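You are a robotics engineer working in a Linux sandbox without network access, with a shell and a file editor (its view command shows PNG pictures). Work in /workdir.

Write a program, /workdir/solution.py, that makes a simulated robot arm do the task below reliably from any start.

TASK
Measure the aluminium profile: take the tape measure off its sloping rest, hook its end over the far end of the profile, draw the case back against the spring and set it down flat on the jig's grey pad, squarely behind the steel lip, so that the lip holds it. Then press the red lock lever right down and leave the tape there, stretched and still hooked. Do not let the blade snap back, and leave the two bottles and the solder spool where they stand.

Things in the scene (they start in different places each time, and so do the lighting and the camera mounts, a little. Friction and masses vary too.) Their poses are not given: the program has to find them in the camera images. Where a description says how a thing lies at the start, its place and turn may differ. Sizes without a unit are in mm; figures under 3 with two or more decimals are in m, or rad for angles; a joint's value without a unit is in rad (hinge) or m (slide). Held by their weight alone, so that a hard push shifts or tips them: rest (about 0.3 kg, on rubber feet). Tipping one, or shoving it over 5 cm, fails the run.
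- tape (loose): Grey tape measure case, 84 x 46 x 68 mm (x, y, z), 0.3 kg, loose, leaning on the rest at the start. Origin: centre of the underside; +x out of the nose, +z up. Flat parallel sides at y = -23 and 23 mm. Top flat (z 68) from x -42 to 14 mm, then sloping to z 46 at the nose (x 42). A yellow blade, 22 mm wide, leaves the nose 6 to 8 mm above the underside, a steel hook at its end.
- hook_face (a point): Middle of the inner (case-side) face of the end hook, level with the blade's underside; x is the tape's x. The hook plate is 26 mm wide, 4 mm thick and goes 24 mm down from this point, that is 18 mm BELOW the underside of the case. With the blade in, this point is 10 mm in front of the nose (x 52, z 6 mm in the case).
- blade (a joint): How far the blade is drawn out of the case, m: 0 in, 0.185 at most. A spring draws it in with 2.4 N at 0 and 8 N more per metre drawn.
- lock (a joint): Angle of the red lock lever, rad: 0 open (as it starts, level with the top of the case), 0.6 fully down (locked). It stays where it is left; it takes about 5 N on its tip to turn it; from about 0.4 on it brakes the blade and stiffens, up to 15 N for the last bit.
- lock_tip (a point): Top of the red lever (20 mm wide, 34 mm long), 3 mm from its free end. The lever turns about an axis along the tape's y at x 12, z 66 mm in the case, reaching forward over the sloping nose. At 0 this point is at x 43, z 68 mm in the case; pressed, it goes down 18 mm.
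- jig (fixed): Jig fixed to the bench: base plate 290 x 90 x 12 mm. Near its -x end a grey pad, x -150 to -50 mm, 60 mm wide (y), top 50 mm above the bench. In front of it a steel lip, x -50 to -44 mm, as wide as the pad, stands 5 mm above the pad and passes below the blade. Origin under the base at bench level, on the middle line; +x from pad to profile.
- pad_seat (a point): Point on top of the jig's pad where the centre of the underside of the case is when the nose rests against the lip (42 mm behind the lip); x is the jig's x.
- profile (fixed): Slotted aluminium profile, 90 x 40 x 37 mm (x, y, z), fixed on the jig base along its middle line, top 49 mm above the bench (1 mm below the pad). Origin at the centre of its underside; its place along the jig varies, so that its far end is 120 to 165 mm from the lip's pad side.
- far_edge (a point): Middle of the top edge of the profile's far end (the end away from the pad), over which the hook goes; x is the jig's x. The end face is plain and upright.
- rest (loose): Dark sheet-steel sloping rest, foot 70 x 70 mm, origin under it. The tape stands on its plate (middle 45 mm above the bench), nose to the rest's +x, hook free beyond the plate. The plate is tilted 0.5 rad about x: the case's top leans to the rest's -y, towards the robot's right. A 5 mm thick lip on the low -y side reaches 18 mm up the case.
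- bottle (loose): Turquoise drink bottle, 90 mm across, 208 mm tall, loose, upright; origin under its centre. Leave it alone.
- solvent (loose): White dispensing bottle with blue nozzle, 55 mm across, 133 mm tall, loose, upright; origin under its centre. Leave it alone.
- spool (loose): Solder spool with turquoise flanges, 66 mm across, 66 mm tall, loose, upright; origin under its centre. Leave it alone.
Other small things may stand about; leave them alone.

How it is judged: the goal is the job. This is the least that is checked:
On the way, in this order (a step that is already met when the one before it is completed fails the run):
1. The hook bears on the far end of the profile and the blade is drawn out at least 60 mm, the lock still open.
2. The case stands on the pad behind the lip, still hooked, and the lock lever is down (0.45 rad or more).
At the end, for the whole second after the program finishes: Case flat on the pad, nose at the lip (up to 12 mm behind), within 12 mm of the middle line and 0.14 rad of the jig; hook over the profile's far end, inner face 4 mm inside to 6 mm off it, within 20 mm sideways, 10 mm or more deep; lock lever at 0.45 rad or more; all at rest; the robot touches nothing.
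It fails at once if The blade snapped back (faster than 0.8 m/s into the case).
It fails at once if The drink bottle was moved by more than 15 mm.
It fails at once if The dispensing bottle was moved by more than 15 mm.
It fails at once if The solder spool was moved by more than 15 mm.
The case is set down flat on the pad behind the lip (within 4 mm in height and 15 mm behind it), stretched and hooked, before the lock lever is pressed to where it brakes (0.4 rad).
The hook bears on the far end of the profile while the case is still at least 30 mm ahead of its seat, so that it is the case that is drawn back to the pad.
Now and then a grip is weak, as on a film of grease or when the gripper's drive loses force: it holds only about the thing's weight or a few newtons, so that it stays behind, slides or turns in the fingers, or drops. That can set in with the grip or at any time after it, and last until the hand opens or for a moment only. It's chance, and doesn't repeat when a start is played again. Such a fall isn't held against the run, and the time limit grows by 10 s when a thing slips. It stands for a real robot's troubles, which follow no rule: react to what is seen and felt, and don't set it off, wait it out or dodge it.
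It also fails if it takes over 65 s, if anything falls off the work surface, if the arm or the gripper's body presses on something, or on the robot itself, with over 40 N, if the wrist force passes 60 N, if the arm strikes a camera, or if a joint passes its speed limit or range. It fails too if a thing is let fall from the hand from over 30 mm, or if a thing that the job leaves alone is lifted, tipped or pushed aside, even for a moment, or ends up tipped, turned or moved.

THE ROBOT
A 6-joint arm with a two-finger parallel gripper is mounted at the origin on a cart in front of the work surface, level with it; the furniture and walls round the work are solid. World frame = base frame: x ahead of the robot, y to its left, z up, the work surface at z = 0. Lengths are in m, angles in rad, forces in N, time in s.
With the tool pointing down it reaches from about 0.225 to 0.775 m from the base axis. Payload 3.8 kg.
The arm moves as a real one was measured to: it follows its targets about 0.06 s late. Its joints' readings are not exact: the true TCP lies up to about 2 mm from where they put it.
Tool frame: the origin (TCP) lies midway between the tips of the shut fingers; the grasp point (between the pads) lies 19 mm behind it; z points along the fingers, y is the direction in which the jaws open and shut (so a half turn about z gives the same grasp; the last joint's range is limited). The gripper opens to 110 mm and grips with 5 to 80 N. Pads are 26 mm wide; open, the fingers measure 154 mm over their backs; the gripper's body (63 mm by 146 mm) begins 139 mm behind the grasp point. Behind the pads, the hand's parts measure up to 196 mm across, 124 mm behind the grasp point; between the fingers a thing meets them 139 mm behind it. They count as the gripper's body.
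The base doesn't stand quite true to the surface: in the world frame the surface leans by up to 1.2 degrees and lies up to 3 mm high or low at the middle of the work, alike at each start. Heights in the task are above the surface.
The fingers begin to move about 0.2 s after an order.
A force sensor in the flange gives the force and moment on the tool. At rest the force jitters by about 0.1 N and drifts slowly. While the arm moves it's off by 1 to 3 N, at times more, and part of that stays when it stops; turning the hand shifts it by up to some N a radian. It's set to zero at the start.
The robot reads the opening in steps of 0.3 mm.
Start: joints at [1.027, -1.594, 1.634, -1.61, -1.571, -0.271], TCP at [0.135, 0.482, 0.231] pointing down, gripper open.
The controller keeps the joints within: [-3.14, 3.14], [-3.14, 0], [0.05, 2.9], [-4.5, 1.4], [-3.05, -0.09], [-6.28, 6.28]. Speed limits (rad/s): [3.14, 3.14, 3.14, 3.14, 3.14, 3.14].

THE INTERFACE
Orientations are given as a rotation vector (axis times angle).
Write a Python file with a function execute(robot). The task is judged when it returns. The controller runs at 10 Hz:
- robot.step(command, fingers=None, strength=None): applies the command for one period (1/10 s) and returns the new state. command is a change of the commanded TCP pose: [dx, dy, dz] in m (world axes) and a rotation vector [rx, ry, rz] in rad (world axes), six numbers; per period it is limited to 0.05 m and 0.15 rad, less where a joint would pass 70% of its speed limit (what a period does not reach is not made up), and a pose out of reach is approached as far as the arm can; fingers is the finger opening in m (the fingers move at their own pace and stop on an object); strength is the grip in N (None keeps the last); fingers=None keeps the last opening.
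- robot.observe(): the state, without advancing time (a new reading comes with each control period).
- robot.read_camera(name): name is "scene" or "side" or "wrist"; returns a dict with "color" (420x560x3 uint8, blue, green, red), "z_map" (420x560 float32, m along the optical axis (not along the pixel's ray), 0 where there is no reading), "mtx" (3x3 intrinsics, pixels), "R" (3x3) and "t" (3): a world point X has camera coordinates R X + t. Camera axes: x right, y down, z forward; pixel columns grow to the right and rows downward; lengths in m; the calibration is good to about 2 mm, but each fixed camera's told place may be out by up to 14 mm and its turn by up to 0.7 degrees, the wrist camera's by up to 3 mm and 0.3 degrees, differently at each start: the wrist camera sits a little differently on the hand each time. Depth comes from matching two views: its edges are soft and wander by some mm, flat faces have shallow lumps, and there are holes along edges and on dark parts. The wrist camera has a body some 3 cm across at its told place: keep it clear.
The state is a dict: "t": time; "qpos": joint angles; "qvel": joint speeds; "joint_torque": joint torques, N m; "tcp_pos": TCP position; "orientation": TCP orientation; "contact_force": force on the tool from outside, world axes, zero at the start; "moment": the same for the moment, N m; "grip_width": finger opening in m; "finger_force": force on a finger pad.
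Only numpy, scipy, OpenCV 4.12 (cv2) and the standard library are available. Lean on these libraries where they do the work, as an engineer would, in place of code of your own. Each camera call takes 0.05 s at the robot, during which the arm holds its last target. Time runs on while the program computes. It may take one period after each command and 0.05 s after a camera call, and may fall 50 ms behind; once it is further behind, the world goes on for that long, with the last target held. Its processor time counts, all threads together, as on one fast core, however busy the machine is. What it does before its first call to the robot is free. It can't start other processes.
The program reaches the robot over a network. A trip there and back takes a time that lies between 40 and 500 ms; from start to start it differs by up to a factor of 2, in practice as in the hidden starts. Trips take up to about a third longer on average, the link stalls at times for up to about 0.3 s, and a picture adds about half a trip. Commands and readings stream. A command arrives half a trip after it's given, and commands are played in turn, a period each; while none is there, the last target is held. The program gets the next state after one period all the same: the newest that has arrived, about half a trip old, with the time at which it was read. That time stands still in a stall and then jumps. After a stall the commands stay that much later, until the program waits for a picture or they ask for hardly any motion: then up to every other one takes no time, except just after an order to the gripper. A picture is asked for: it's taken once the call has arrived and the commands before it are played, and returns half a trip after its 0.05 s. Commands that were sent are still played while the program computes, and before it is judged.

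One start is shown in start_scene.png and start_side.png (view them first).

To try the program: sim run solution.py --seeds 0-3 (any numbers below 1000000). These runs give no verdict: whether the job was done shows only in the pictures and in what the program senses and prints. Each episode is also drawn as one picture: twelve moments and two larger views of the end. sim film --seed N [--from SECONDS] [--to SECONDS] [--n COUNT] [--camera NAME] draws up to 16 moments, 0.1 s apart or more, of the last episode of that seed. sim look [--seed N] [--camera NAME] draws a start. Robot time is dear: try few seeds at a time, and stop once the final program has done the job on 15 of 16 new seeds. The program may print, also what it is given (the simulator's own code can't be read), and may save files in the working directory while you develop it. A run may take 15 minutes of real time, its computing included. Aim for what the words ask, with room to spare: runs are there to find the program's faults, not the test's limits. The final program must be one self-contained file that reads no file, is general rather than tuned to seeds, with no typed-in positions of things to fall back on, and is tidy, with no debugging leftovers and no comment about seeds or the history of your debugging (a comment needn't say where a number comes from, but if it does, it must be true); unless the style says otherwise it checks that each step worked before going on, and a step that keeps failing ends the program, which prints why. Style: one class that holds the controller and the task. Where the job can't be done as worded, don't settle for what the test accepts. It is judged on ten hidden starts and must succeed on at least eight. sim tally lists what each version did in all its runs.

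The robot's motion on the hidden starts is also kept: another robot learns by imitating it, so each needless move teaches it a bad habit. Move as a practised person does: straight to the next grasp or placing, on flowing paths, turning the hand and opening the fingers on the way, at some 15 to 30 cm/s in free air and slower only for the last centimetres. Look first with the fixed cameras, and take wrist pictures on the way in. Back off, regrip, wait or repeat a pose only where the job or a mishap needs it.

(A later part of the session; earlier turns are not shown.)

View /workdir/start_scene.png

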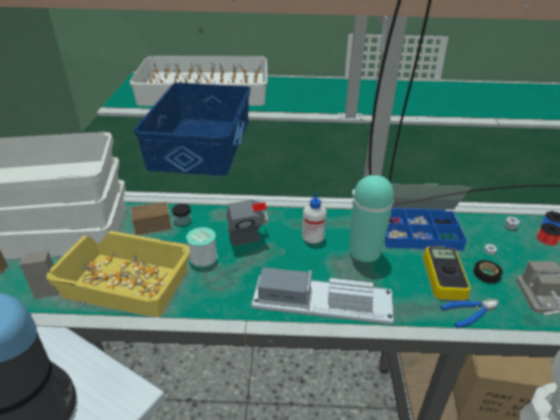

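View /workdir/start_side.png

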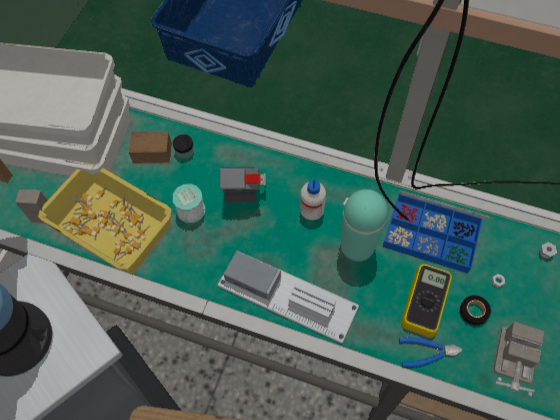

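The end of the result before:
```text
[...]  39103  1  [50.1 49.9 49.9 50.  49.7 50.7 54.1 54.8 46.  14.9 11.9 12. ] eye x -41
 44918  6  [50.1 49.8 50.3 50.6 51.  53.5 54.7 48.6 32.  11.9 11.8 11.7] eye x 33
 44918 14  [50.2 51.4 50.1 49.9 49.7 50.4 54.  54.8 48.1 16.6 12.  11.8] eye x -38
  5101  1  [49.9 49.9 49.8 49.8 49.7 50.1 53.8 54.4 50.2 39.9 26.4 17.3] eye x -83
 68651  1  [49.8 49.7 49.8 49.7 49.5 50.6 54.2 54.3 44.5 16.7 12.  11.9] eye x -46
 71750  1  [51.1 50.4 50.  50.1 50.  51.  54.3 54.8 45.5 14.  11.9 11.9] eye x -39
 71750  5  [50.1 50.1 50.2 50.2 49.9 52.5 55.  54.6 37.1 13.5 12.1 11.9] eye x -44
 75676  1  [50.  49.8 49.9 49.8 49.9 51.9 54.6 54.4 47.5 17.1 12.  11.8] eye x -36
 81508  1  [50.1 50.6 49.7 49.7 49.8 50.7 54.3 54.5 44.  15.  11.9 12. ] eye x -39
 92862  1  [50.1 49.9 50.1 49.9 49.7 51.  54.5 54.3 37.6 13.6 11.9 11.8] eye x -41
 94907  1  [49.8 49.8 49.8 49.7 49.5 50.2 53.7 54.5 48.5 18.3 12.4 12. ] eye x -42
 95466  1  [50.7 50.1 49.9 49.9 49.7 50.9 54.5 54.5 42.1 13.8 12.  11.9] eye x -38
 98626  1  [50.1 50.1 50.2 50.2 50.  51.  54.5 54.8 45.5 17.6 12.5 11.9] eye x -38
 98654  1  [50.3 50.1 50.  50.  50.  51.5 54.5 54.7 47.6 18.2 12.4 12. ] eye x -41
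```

```bash
cd /workdir && sim run solution.py --seeds 100-103
```

```text
seed 100: ran (25.22 s, 0.12 s of it while the program computed)
  peaks (forces smoothed over 0.04 s; joint_speed as a share of its limit): {'wrist_N': 24.11, 'joint_speed': 0.59}
  printed:
    At 10.9 s: the hand met something on its way.
    Done: nose -0.8 mm behind the lip and 0.3 mm off the middle line, lever at 0.56 rad, far end 166 mm from the lip.
seed 101: ran (18.9 s, 0.07 s of it while the program computed)
  peaks (forces smoothed over 0.04 s; joint_speed as a share of its limit): {'wrist_N': 22.7, 'joint_speed': 0.38}
  printed:
    Done: nose 0.1 mm behind the lip and 0.3 mm off the middle line, lever at 0.54 rad, far end 135 mm from the lip.
seed 102: ran (20.46 s, 0.13 s of it while the program computed)
  peaks (forces smoothed over 0.04 s; joint_speed as a share of its limit): {'wrist_N': 21.3, 'joint_speed': 0.28}
  printed:
    At 5.7 s: the grip has gone weak.
    Done: nose 0.7 mm behind the lip and 1.1 mm off the middle line, lever at 0.58 rad, far end 152 mm from the lip.
seed 103: ran (24.17 s, 0.2 s of it while the program computed)
  peaks (forces smoothed over 0.04 s; joint_speed as a share of its limit): {'wrist_N': 36.23, 'joint_speed': 0.31}
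  printed:
    At 6.6 s: the grip has gone weak.
    At 7.9 s: the hand met something on its way.
    Done: nose 1.2 mm behind the lip and 1.4 mm off the middle line, lever at 0.58 rad, far end 153 mm from the lip.
seed 100 drawn, picture: /workdir/pics/film_56_100.png
seed 101 drawn, picture: /workdir/pics/film_56_101.png
seed 102 drawn, picture: /workdir/pics/film_56_102.png
seed 103 drawn, picture: /workdir/pics/film_56_103.png
4 run
```

View /workdir/pics/film_56_100.png

View /workdir/pics/film_56_103.png

```bash
cd /workdir && sim tally | tail -3; cat tr.py
```

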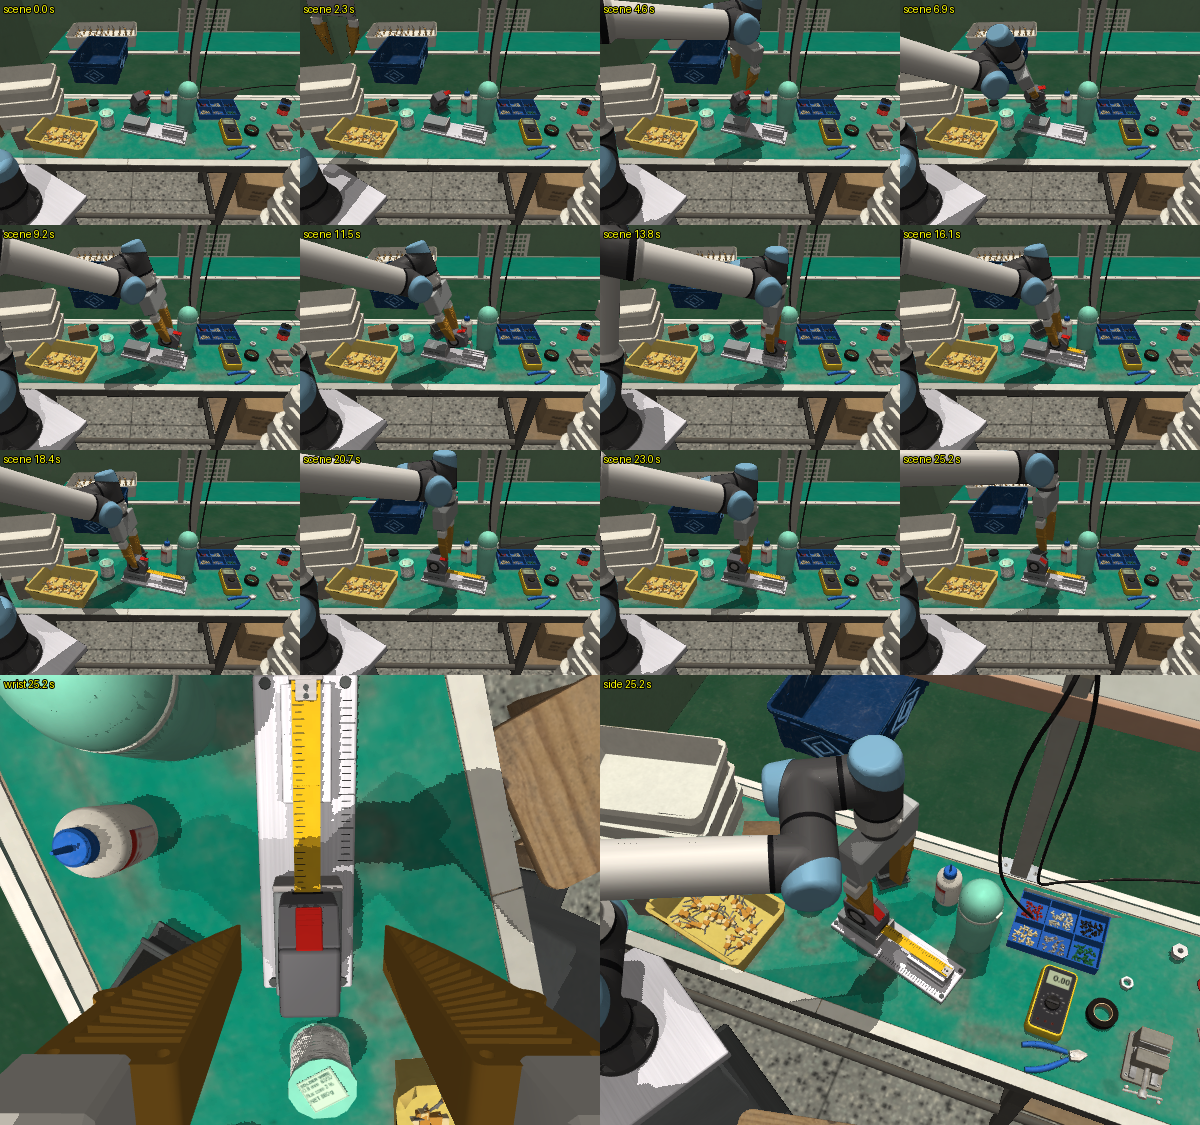

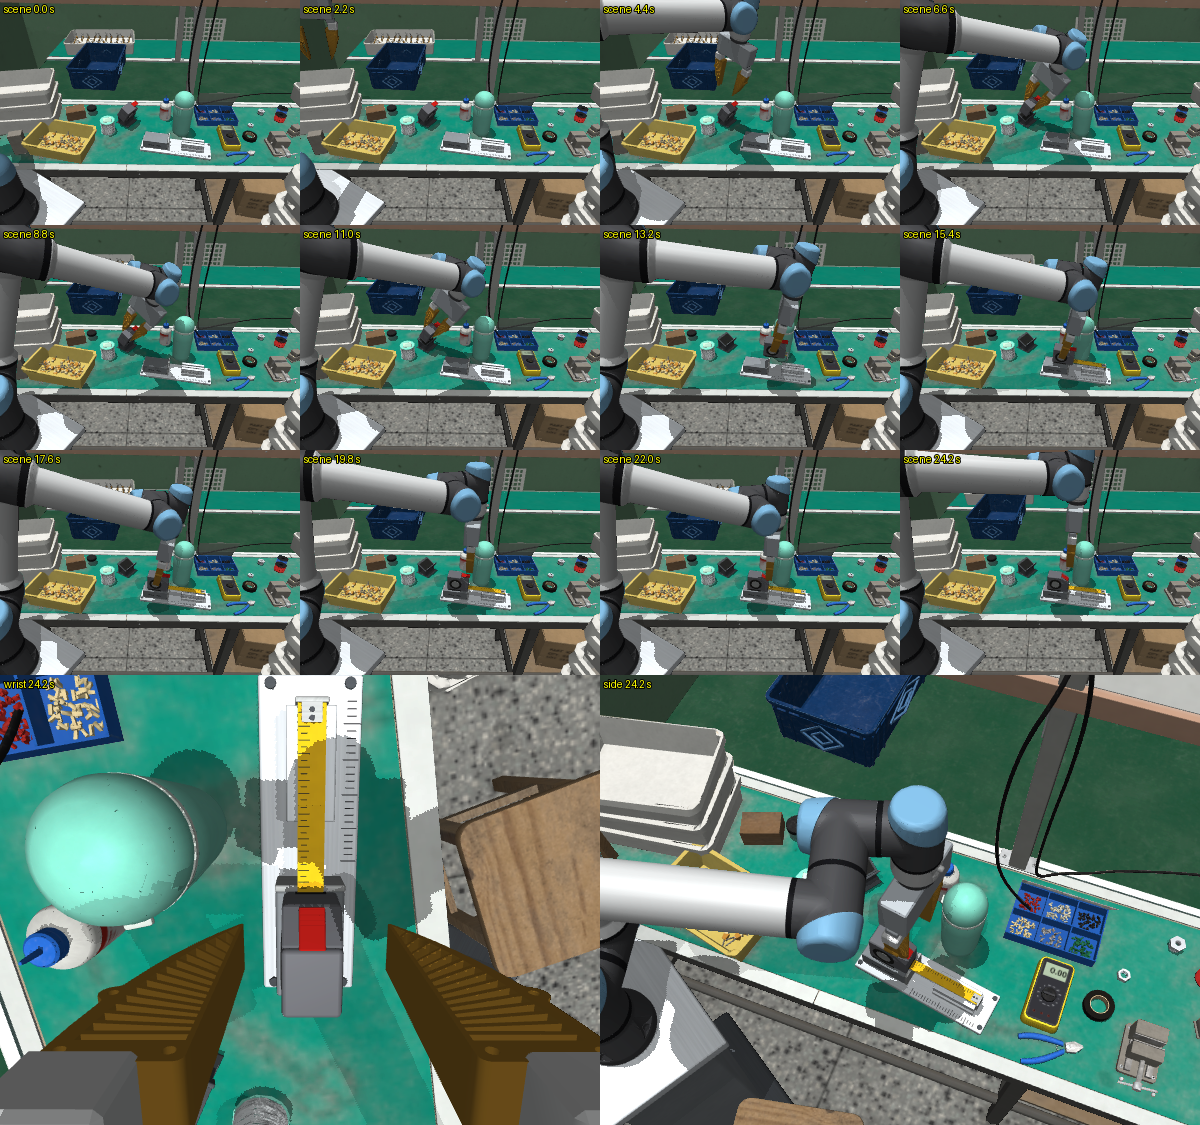

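```text
version 29, dev.py: 1 runs, on seeds 20; peak wrist force 20 N, highest fall 58 mm, largest shift of a thing to be left alone 6 mm
version 30, dev.py: 1 runs, on seeds 19; peak wrist force 5 N, highest fall 52 mm, largest shift of a thing to be left alone 0 mm
version 31, solution.py as it stands: 4 runs, on seeds 100-103; peak wrist force 36 N, highest fall 0 mm, largest shift of a thing to be left alone 1 mm
from u import *
import sys
st,pics=pickle.load(open(f'data/r{sys.argv[1]}.pkl','rb'));t0=float(sys.argv[2]);t1=float(sys.argv[3]) if len(sys.argv)>3 else 99
ks={p['k'] for p in pics}
for i,s in enumerate(st):
    if t0<=s['t']<=t1:
        if i in ks: print('--pic')
        print(f"{s['t']:.2f}",(s['tcp_pos']*1000).round(1),((s['tgt']-s['tcp_pos'])*1000).round(1),s['contact_force'].round(1),s['moment'].round(2),f"{s['grip_width']*1000:.1f} {s['finger_force']:.0f}",s['f'] if s['f'] is not None else '')
I=[p['color'] for p in pics]
while len(I)%3: I.append(I[0]*0)
cv2.imwrite('pics/a.png',np.vstack([np.hstack(I[k:k+3]) for k in range(0,len(I),3)]))
print('q2 min',min(s['qpos'][1] for s in st))
```

```bash
cd /workdir && sim film --seed 100 --from 9.6 --to 11.4 --n 8 --camera wrist; sim film --seed 100 --from 9.6 --to 13.6 --n 12 --camera side;  sim film --seed 103 --from 5.8 --to 9.2 --n 12 --camera wrist
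```

```text
picture: /workdir/pics/part_5_100.png
picture: /workdir/pics/part_6_100.png
picture: /workdir/pics/part_7_103.png
```

View /workdir/pics/part_5_100.png

View /workdir/pics/part_6_100.png

View /workdir/pics/part_7_103.png

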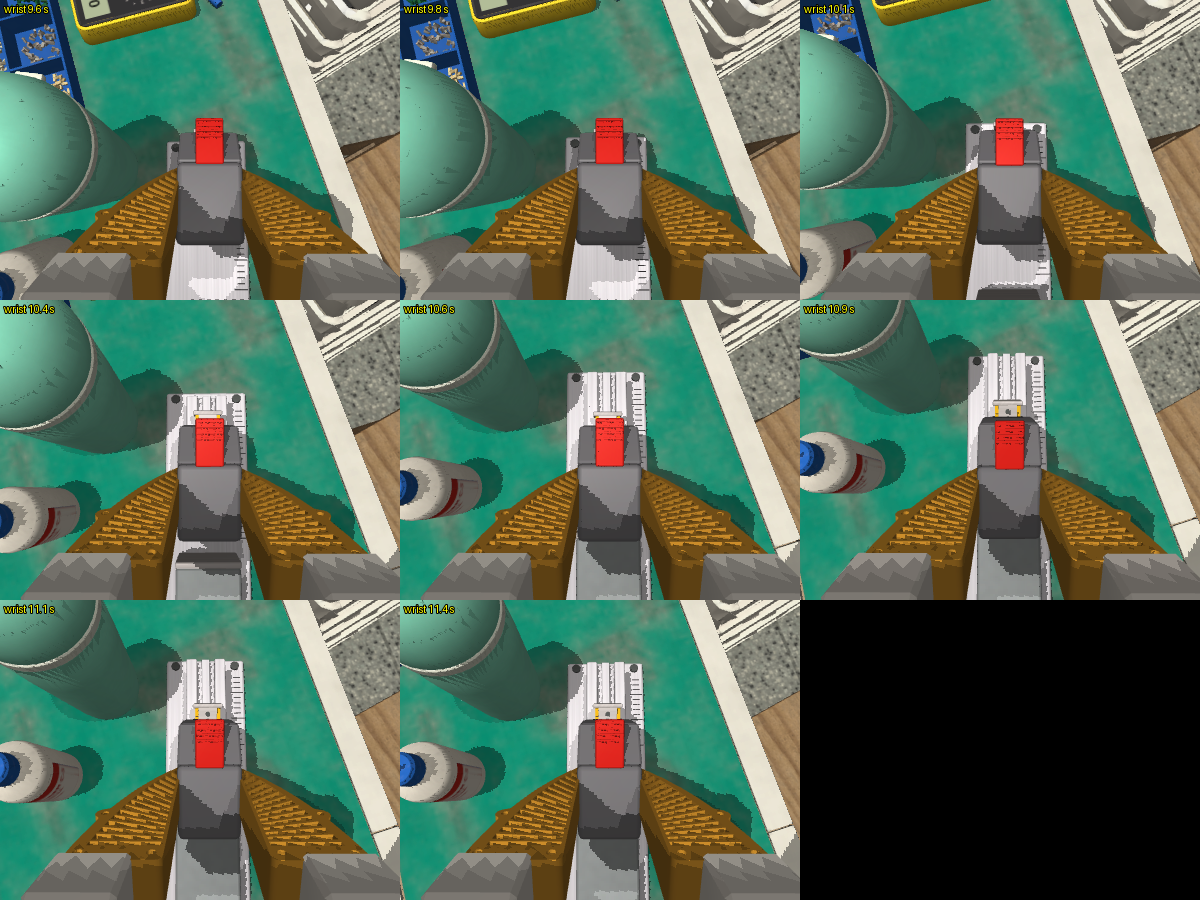

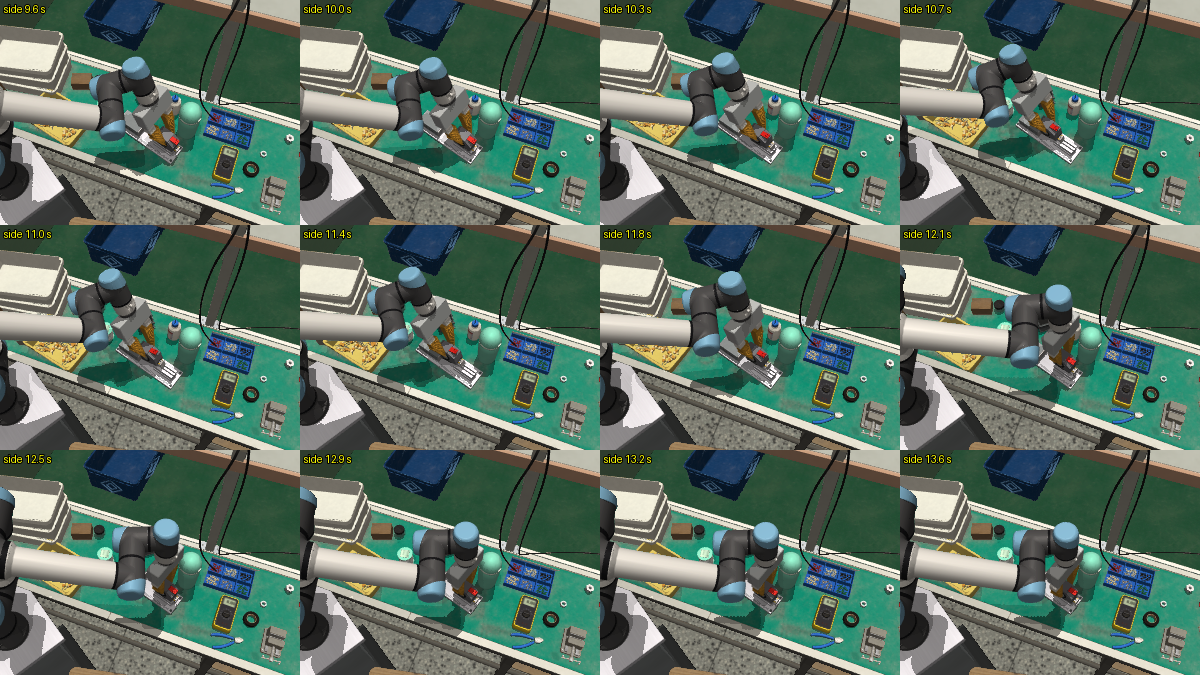

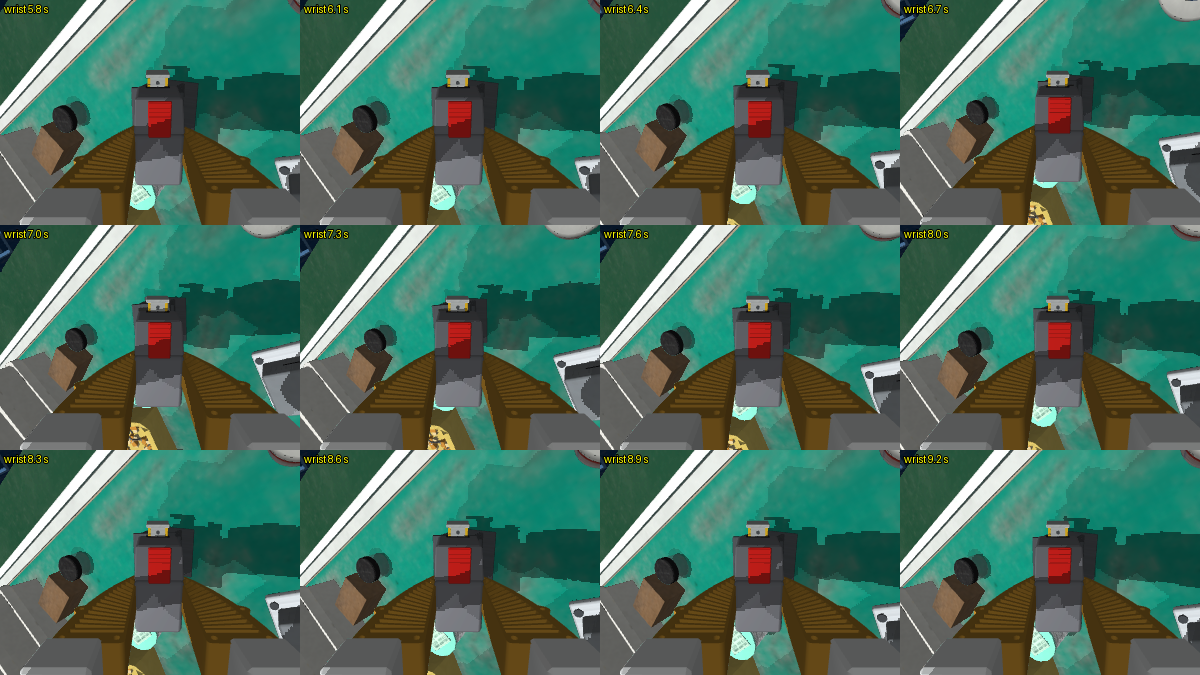

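```bash
cd /workdir && cat solution.py tail.py > dev.py; sim run dev.py --seeds 100 | tee o.txt; tag=$(grep -o 'log [0-9]*' o.txt | cut -d' ' -f2); python3 tr.py $tag 7.5 14
```

```text
seed 100: ran (21.67 s, 0.21 s of it while the program computed)
  peaks (forces smoothed over 0.04 s; joint_speed as a share of its limit): {'wrist_N': 25.15, 'joint_speed': 0.59}
  printed:
    At 6.1 s: the grip has gone weak.
    Done: nose -0.4 mm behind the lip and 0.3 mm off the middle line, lever at 0.56 rad, far end 166 mm from the lip.
    log 61977 [0.0015 0.0003 0.    ] 8 pics
seed 100 drawn, picture: /workdir/pics/film_57_100.png
1 run
7.57 [643.4 -63.3  71.4] [ 0. -0.  0.] [-1.9  1.8 -0.6] [-0.72  1.5   0.06] 71.3 0 0.0
7.67 [643.4 -63.4  71.3] [0.1 0.1 0.1] [-3.3  1.9 -2.1] [-0.84  1.88  0.05] 43.5 60 0.0
7.76 [643.4 -63.4  71.2] [0.1 0.1 0.1] [-2.   1.2 -1.9] [-0.94  1.71 -0.08] 43.5 60 
7.87 [643.1 -63.5  71.3] [0.2 0.1 0.4] [-2.   1.1 -3.4] [-1.09  1.98 -0.07] 43.5 60 
7.96 [642.1 -63.7  72.7] [-0.3 -0.4  2.1] [-1.6  2.1 -4.7] [-1.02  2.24  0.08] 43.5 60 
8.07 [638.8 -65.2  79.2] [-1.1 -0.8  3.9] [-1.8  2.2 -5.1] [-1.03  2.2   0.06] 43.5 60 
8.17 [633.8 -67.5  89.4] [-1.7 -1.   4.8] [-2.2  2.1 -4.7] [-1.04  2.2   0.07] 43.5 60 
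8.26 [628.8 -69.9 100. ] [-2.2 -1.2  5.8] [-1.4  2.4 -4.6] [-1.04  2.2   0.07] 43.5 60 
8.36 [623.2 -72.3 111.4] [-2.3 -0.7  5.7] [-1.8  0.6 -4.7] [-1.03  2.2   0.06] 43.5 60 
8.47 [615.7 -73.6 121.6] [-2.6  0.2  3.7] [-1.5  1.5 -4.7] [-0.86  2.18  0.09] 43.5 60 
8.57 [606.1 -73.4 126.9] [-3.6  0.5  2.3] [-1.4  1.9 -4.6] [-0.64  2.13  0.08] 43.5 60 
8.67 [594.8 -72.5 129.9] [-3.9  0.1  1.9] [-1.3  2.4 -5.3] [-0.3   2.07  0.09] 43.5 60 
8.77 [583.3 -71.7 132.5] [-3.8 -0.   1.9] [-0.7  2.1 -5.5] [-0.    1.96  0.09] 43.5 60 
8.87 [571.8 -71.  135.1] [-3.8 -0.1  1.9] [-1.8  2.  -5.3] [0.29 1.81 0.08] 43.5 60 
8.97 [560.2 -70.4 137.8] [-3.8 -0.1  1.9] [-1.2  3.1 -4.1] [0.57 1.63 0.06] 43.5 60 
9.06 [549.7 -69.8 140.2] [-4.8 -0.   2.1] [-2.5  2.6 -4.6] [0.82 1.44 0.05] 43.5 60 
9.16 [538.1 -69.2 142.8] [-4.8 -0.1  2.1] [-2.5  3.3 -5.1] [1.07 1.2  0.06] 43.5 60 
9.27 [525.7 -68.5 145.7] [-3.8 -0.1  1.8] [-1.5  2.7 -5.1] [1.29 0.95 0.02] 43.5 60 
9.37 [515.6 -67.9 148.2] [-3.3 -0.2  1.5] [-1.3  3.3 -5. ] [ 1.47  0.73 -0.  ] 43.5 60 
9.47 [509.3 -67.5 149.9] [-1.7 -0.4  0.8] [-1.1  3.3 -3.5] [1.58 0.55 0.  ] 43.5 60 
--pic
9.78 [506.7 -67.7 150.5] [ 0.2 -0.1  0.5] [-1.4  3.4 -4.3] [1.61 0.41 0.03] 43.5 60 
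9.88 [506.8 -68.2 150.4] [ 0.2 -0.1  0.5] [-1.9  5.  -4.3] [1.95 0.47 0.04] 43.5 60 
9.97 [507.9 -72.3 149.7] [ 0.4 -1.2  0.2] [-3.   7.  -3.6] [2.14 0.58 0.01] 43.5 60 
10.07 [510.9 -84.2 147.5] [ 0.8 -3.2 -0.1] [-3.2  5.2 -3.6] [1.88 0.52 0.02] 43.5 60 
10.18 [ 515.5 -103.5  144.1] [ 0.6 -2.6  0. ] [-2.1  4.2 -4.1] [1.58 0.42 0.03] 43.5 60 
10.28 [ 520.1 -122.7  140.7] [ 0.7 -2.5  0. ] [-2.2  4.3 -4.5] [1.53 0.41 0.04] 43.5 60 
10.38 [ 524.7 -141.9  137.2] [ 0.7 -2.5  0.1] [-2.4  3.2 -3.7] [1.52 0.41 0.03] 43.5 60 
10.47 [ 529.2 -160.7  133.9] [ 0.9 -2.8 -0. ] [-3.   1.7 -4.5] [ 1.3   0.55 -0.06] 43.5 60 
10.57 [ 533.6 -178.6  130.7] [ 1.1 -4.1 -0.2] [-2.4  2.9 -3.8] [1.49 0.4  0.02] 43.5 60 
10.68 [ 538.2 -197.8  127.3] [ 1.1 -4.1 -0.2] [-2.2  3.8 -5.1] [1.44 0.39 0.02] 43.5 60 
10.78 [ 542.9 -217.   123.9] [ 1.1 -4.1 -0.2] [-2.1  3.2 -3.6] [1.42 0.38 0.04] 43.5 60 
10.88 [ 547.5 -236.1  120.4] [ 1.1 -4.1 -0.2] [-1.8  4.  -3.6] [1.42 0.38 0.02] 43.5 60 
10.97 [ 552.1 -255.3  117. ] [ 1.1 -4.1 -0.2] [-1.7  3.5 -3. ] [1.34 0.35 0.03] 43.5 60 
11.07 [ 556.2 -272.2  113.8] [ 1.4 -5.5 -0.5] [-1.4  2.6 -3.3] [1.27 0.24 0.06] 43.5 60 
11.18 [ 559.9 -287.5  109.1] [ 0.9 -2.7 -0.4] [-1.1  0.9 -4. ] [0.86 0.17 0.05] 43.5 60 
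11.28 [ 561.3 -293.4  103.1] [ 0.5 -0.8 -0.7] [-1.1  2.8 -3.7] [1.12 0.27 0.04] 43.5 60 
11.38 [ 561.6 -294.2   96.3] [ 0.3 -0.1 -0.8] [-1.2  3.1 -3.6] [1.33 0.33 0.03] 43.5 60 
11.47 [ 561.7 -293.8   89.5] [ 0.3 -0.2 -0.8] [-0.5  3.1 -3.3] [1.29 0.29 0.05] 43.5 60 
11.57 [ 561.4 -292.6   84. ] [ 0.3 -0.  -0.4] [-0.7  2.7 -4.5] [1.27 0.26 0.05] 43.5 60 
11.67 [ 560.7 -289.8   81.6] [0.1 0.8 0.2] [-2.   3.2 -4.8] [1.32 0.3  0.04] 43.5 60 
11.78 [ 559.6 -284.9   81.1] [0.1 0.7 0.6] [-1.4  2.9 -4.1] [1.31 0.32 0.03] 43.5 60 
11.88 [ 558.5 -279.8   81.5] [-0.   1.1  0.4] [-0.9 -0.5 -4.9] [0.34 0.04 0.07] 43.5 60 
11.97 [ 556.8 -272.8   81.9] [-0.3  2.5  0.5] [-0.5  0.2 -3.7] [0.34 0.05 0.09] 43.5 60 
12.07 [ 554.4 -262.1   82.8] [-0.6  3.5  0.5] [-0.5  0.5 -3.7] [0.34 0.01 0.09] 43.5 60 
12.17 [ 551.6 -249.7   83.8] [-0.7  3.7  0.5] [-0.8  0.5 -2.6] [0.35 0.   0.11] 43.5 60 
12.28 [ 548.4 -236.    84.9] [-0.5  2.7  0.4] [-1.2  0.1 -3.8] [ 0.32 -0.03  0.11] 43.5 60 
12.38 [ 545.5 -223.4   85.9] [-0.5  2.7  0.4] [-0.8  0.1 -4.3] [ 0.3  -0.07  0.16] 43.5 60 
12.47 [ 542.8 -211.8   86.8] [-0.7  3.7  0.4] [-0.7  0.7 -4.1] [ 0.28 -0.1   0.17] 43.5 60 
12.57 [ 539.9 -199.2   87.8] [-0.7  3.7  0.4] [-0.   0.3 -4.4] [ 0.24 -0.1   0.18] 43.5 60 
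12.68 [ 536.8 -185.5   88.8] [-0.5  2.7  0.3] [-0.4  0.5 -3.6] [ 0.18 -0.13  0.2 ] 43.5 60 
12.78 [ 533.9 -172.9   89.5] [-0.5  2.8  0.2] [-0.5 -1.  -4.8] [ 0.08 -0.13  0.2 ] 43.5 60 
12.88 [ 530.9 -160.3   90. ] [-0.5  2.8  0.1] [-0.3 -0.7 -4. ] [-0.02 -0.05  0.11] 43.5 60 
12.97 [ 528.  -147.7   90.4] [-0.5  2.8  0.1] [-0.7 -1.4 -3.3] [-0.01 -0.02  0.1 ] 43.5 60 
13.07 [ 525.3 -136.    90.8] [-0.5  2.7  0.1] [-1.7  0.  -3.4] [0.16 0.07 0.07] 43.5 60 
13.17 [ 523.6 -128.7   91.1] [-0.4  2.2  0.1] [-0.8  0.2 -3.7] [ 0.04 -0.01  0.11] 43.5 60 
--pic
13.42 [ 522.7 -125.1   91.2] [0.1 0.3 0. ] [-0.6 -0.6 -3.5] [-0.06 -0.09  0.15] 43.5 60 
13.53 [ 522.8 -125.2   90.9] [0.  0.4 0.1] [-0.6 -0.9 -2.9] [-0.11 -0.07  0.13] 43.5 60 
13.62 [ 522.9 -125.3   88.7] [ 0.   0.4 -0.2] [-0.2 -0.7 -2.8] [ 0.03 -0.16  0.24] 43.5 60 
13.72 [ 523.1 -125.5   84.4] [ 0.1  0.3 -0.6] [-0.3  0.1 -3.3] [ 0.29 -0.12  0.26] 43.5 60 
13.82 [ 523.2 -125.5   81. ] [ 0.2  0.2 -0.6] [ 0.9  0.4 -4.5] [ 0.43 -0.13  0.29] 43.5 60 
13.93 [ 523.2 -125.5   79.5] [0.2 0.1 0.1] [ 0.1  0.4 -3.6] [ 0.4  -0.07  0.25] 43.5 60 
q2 min -1.657896
```

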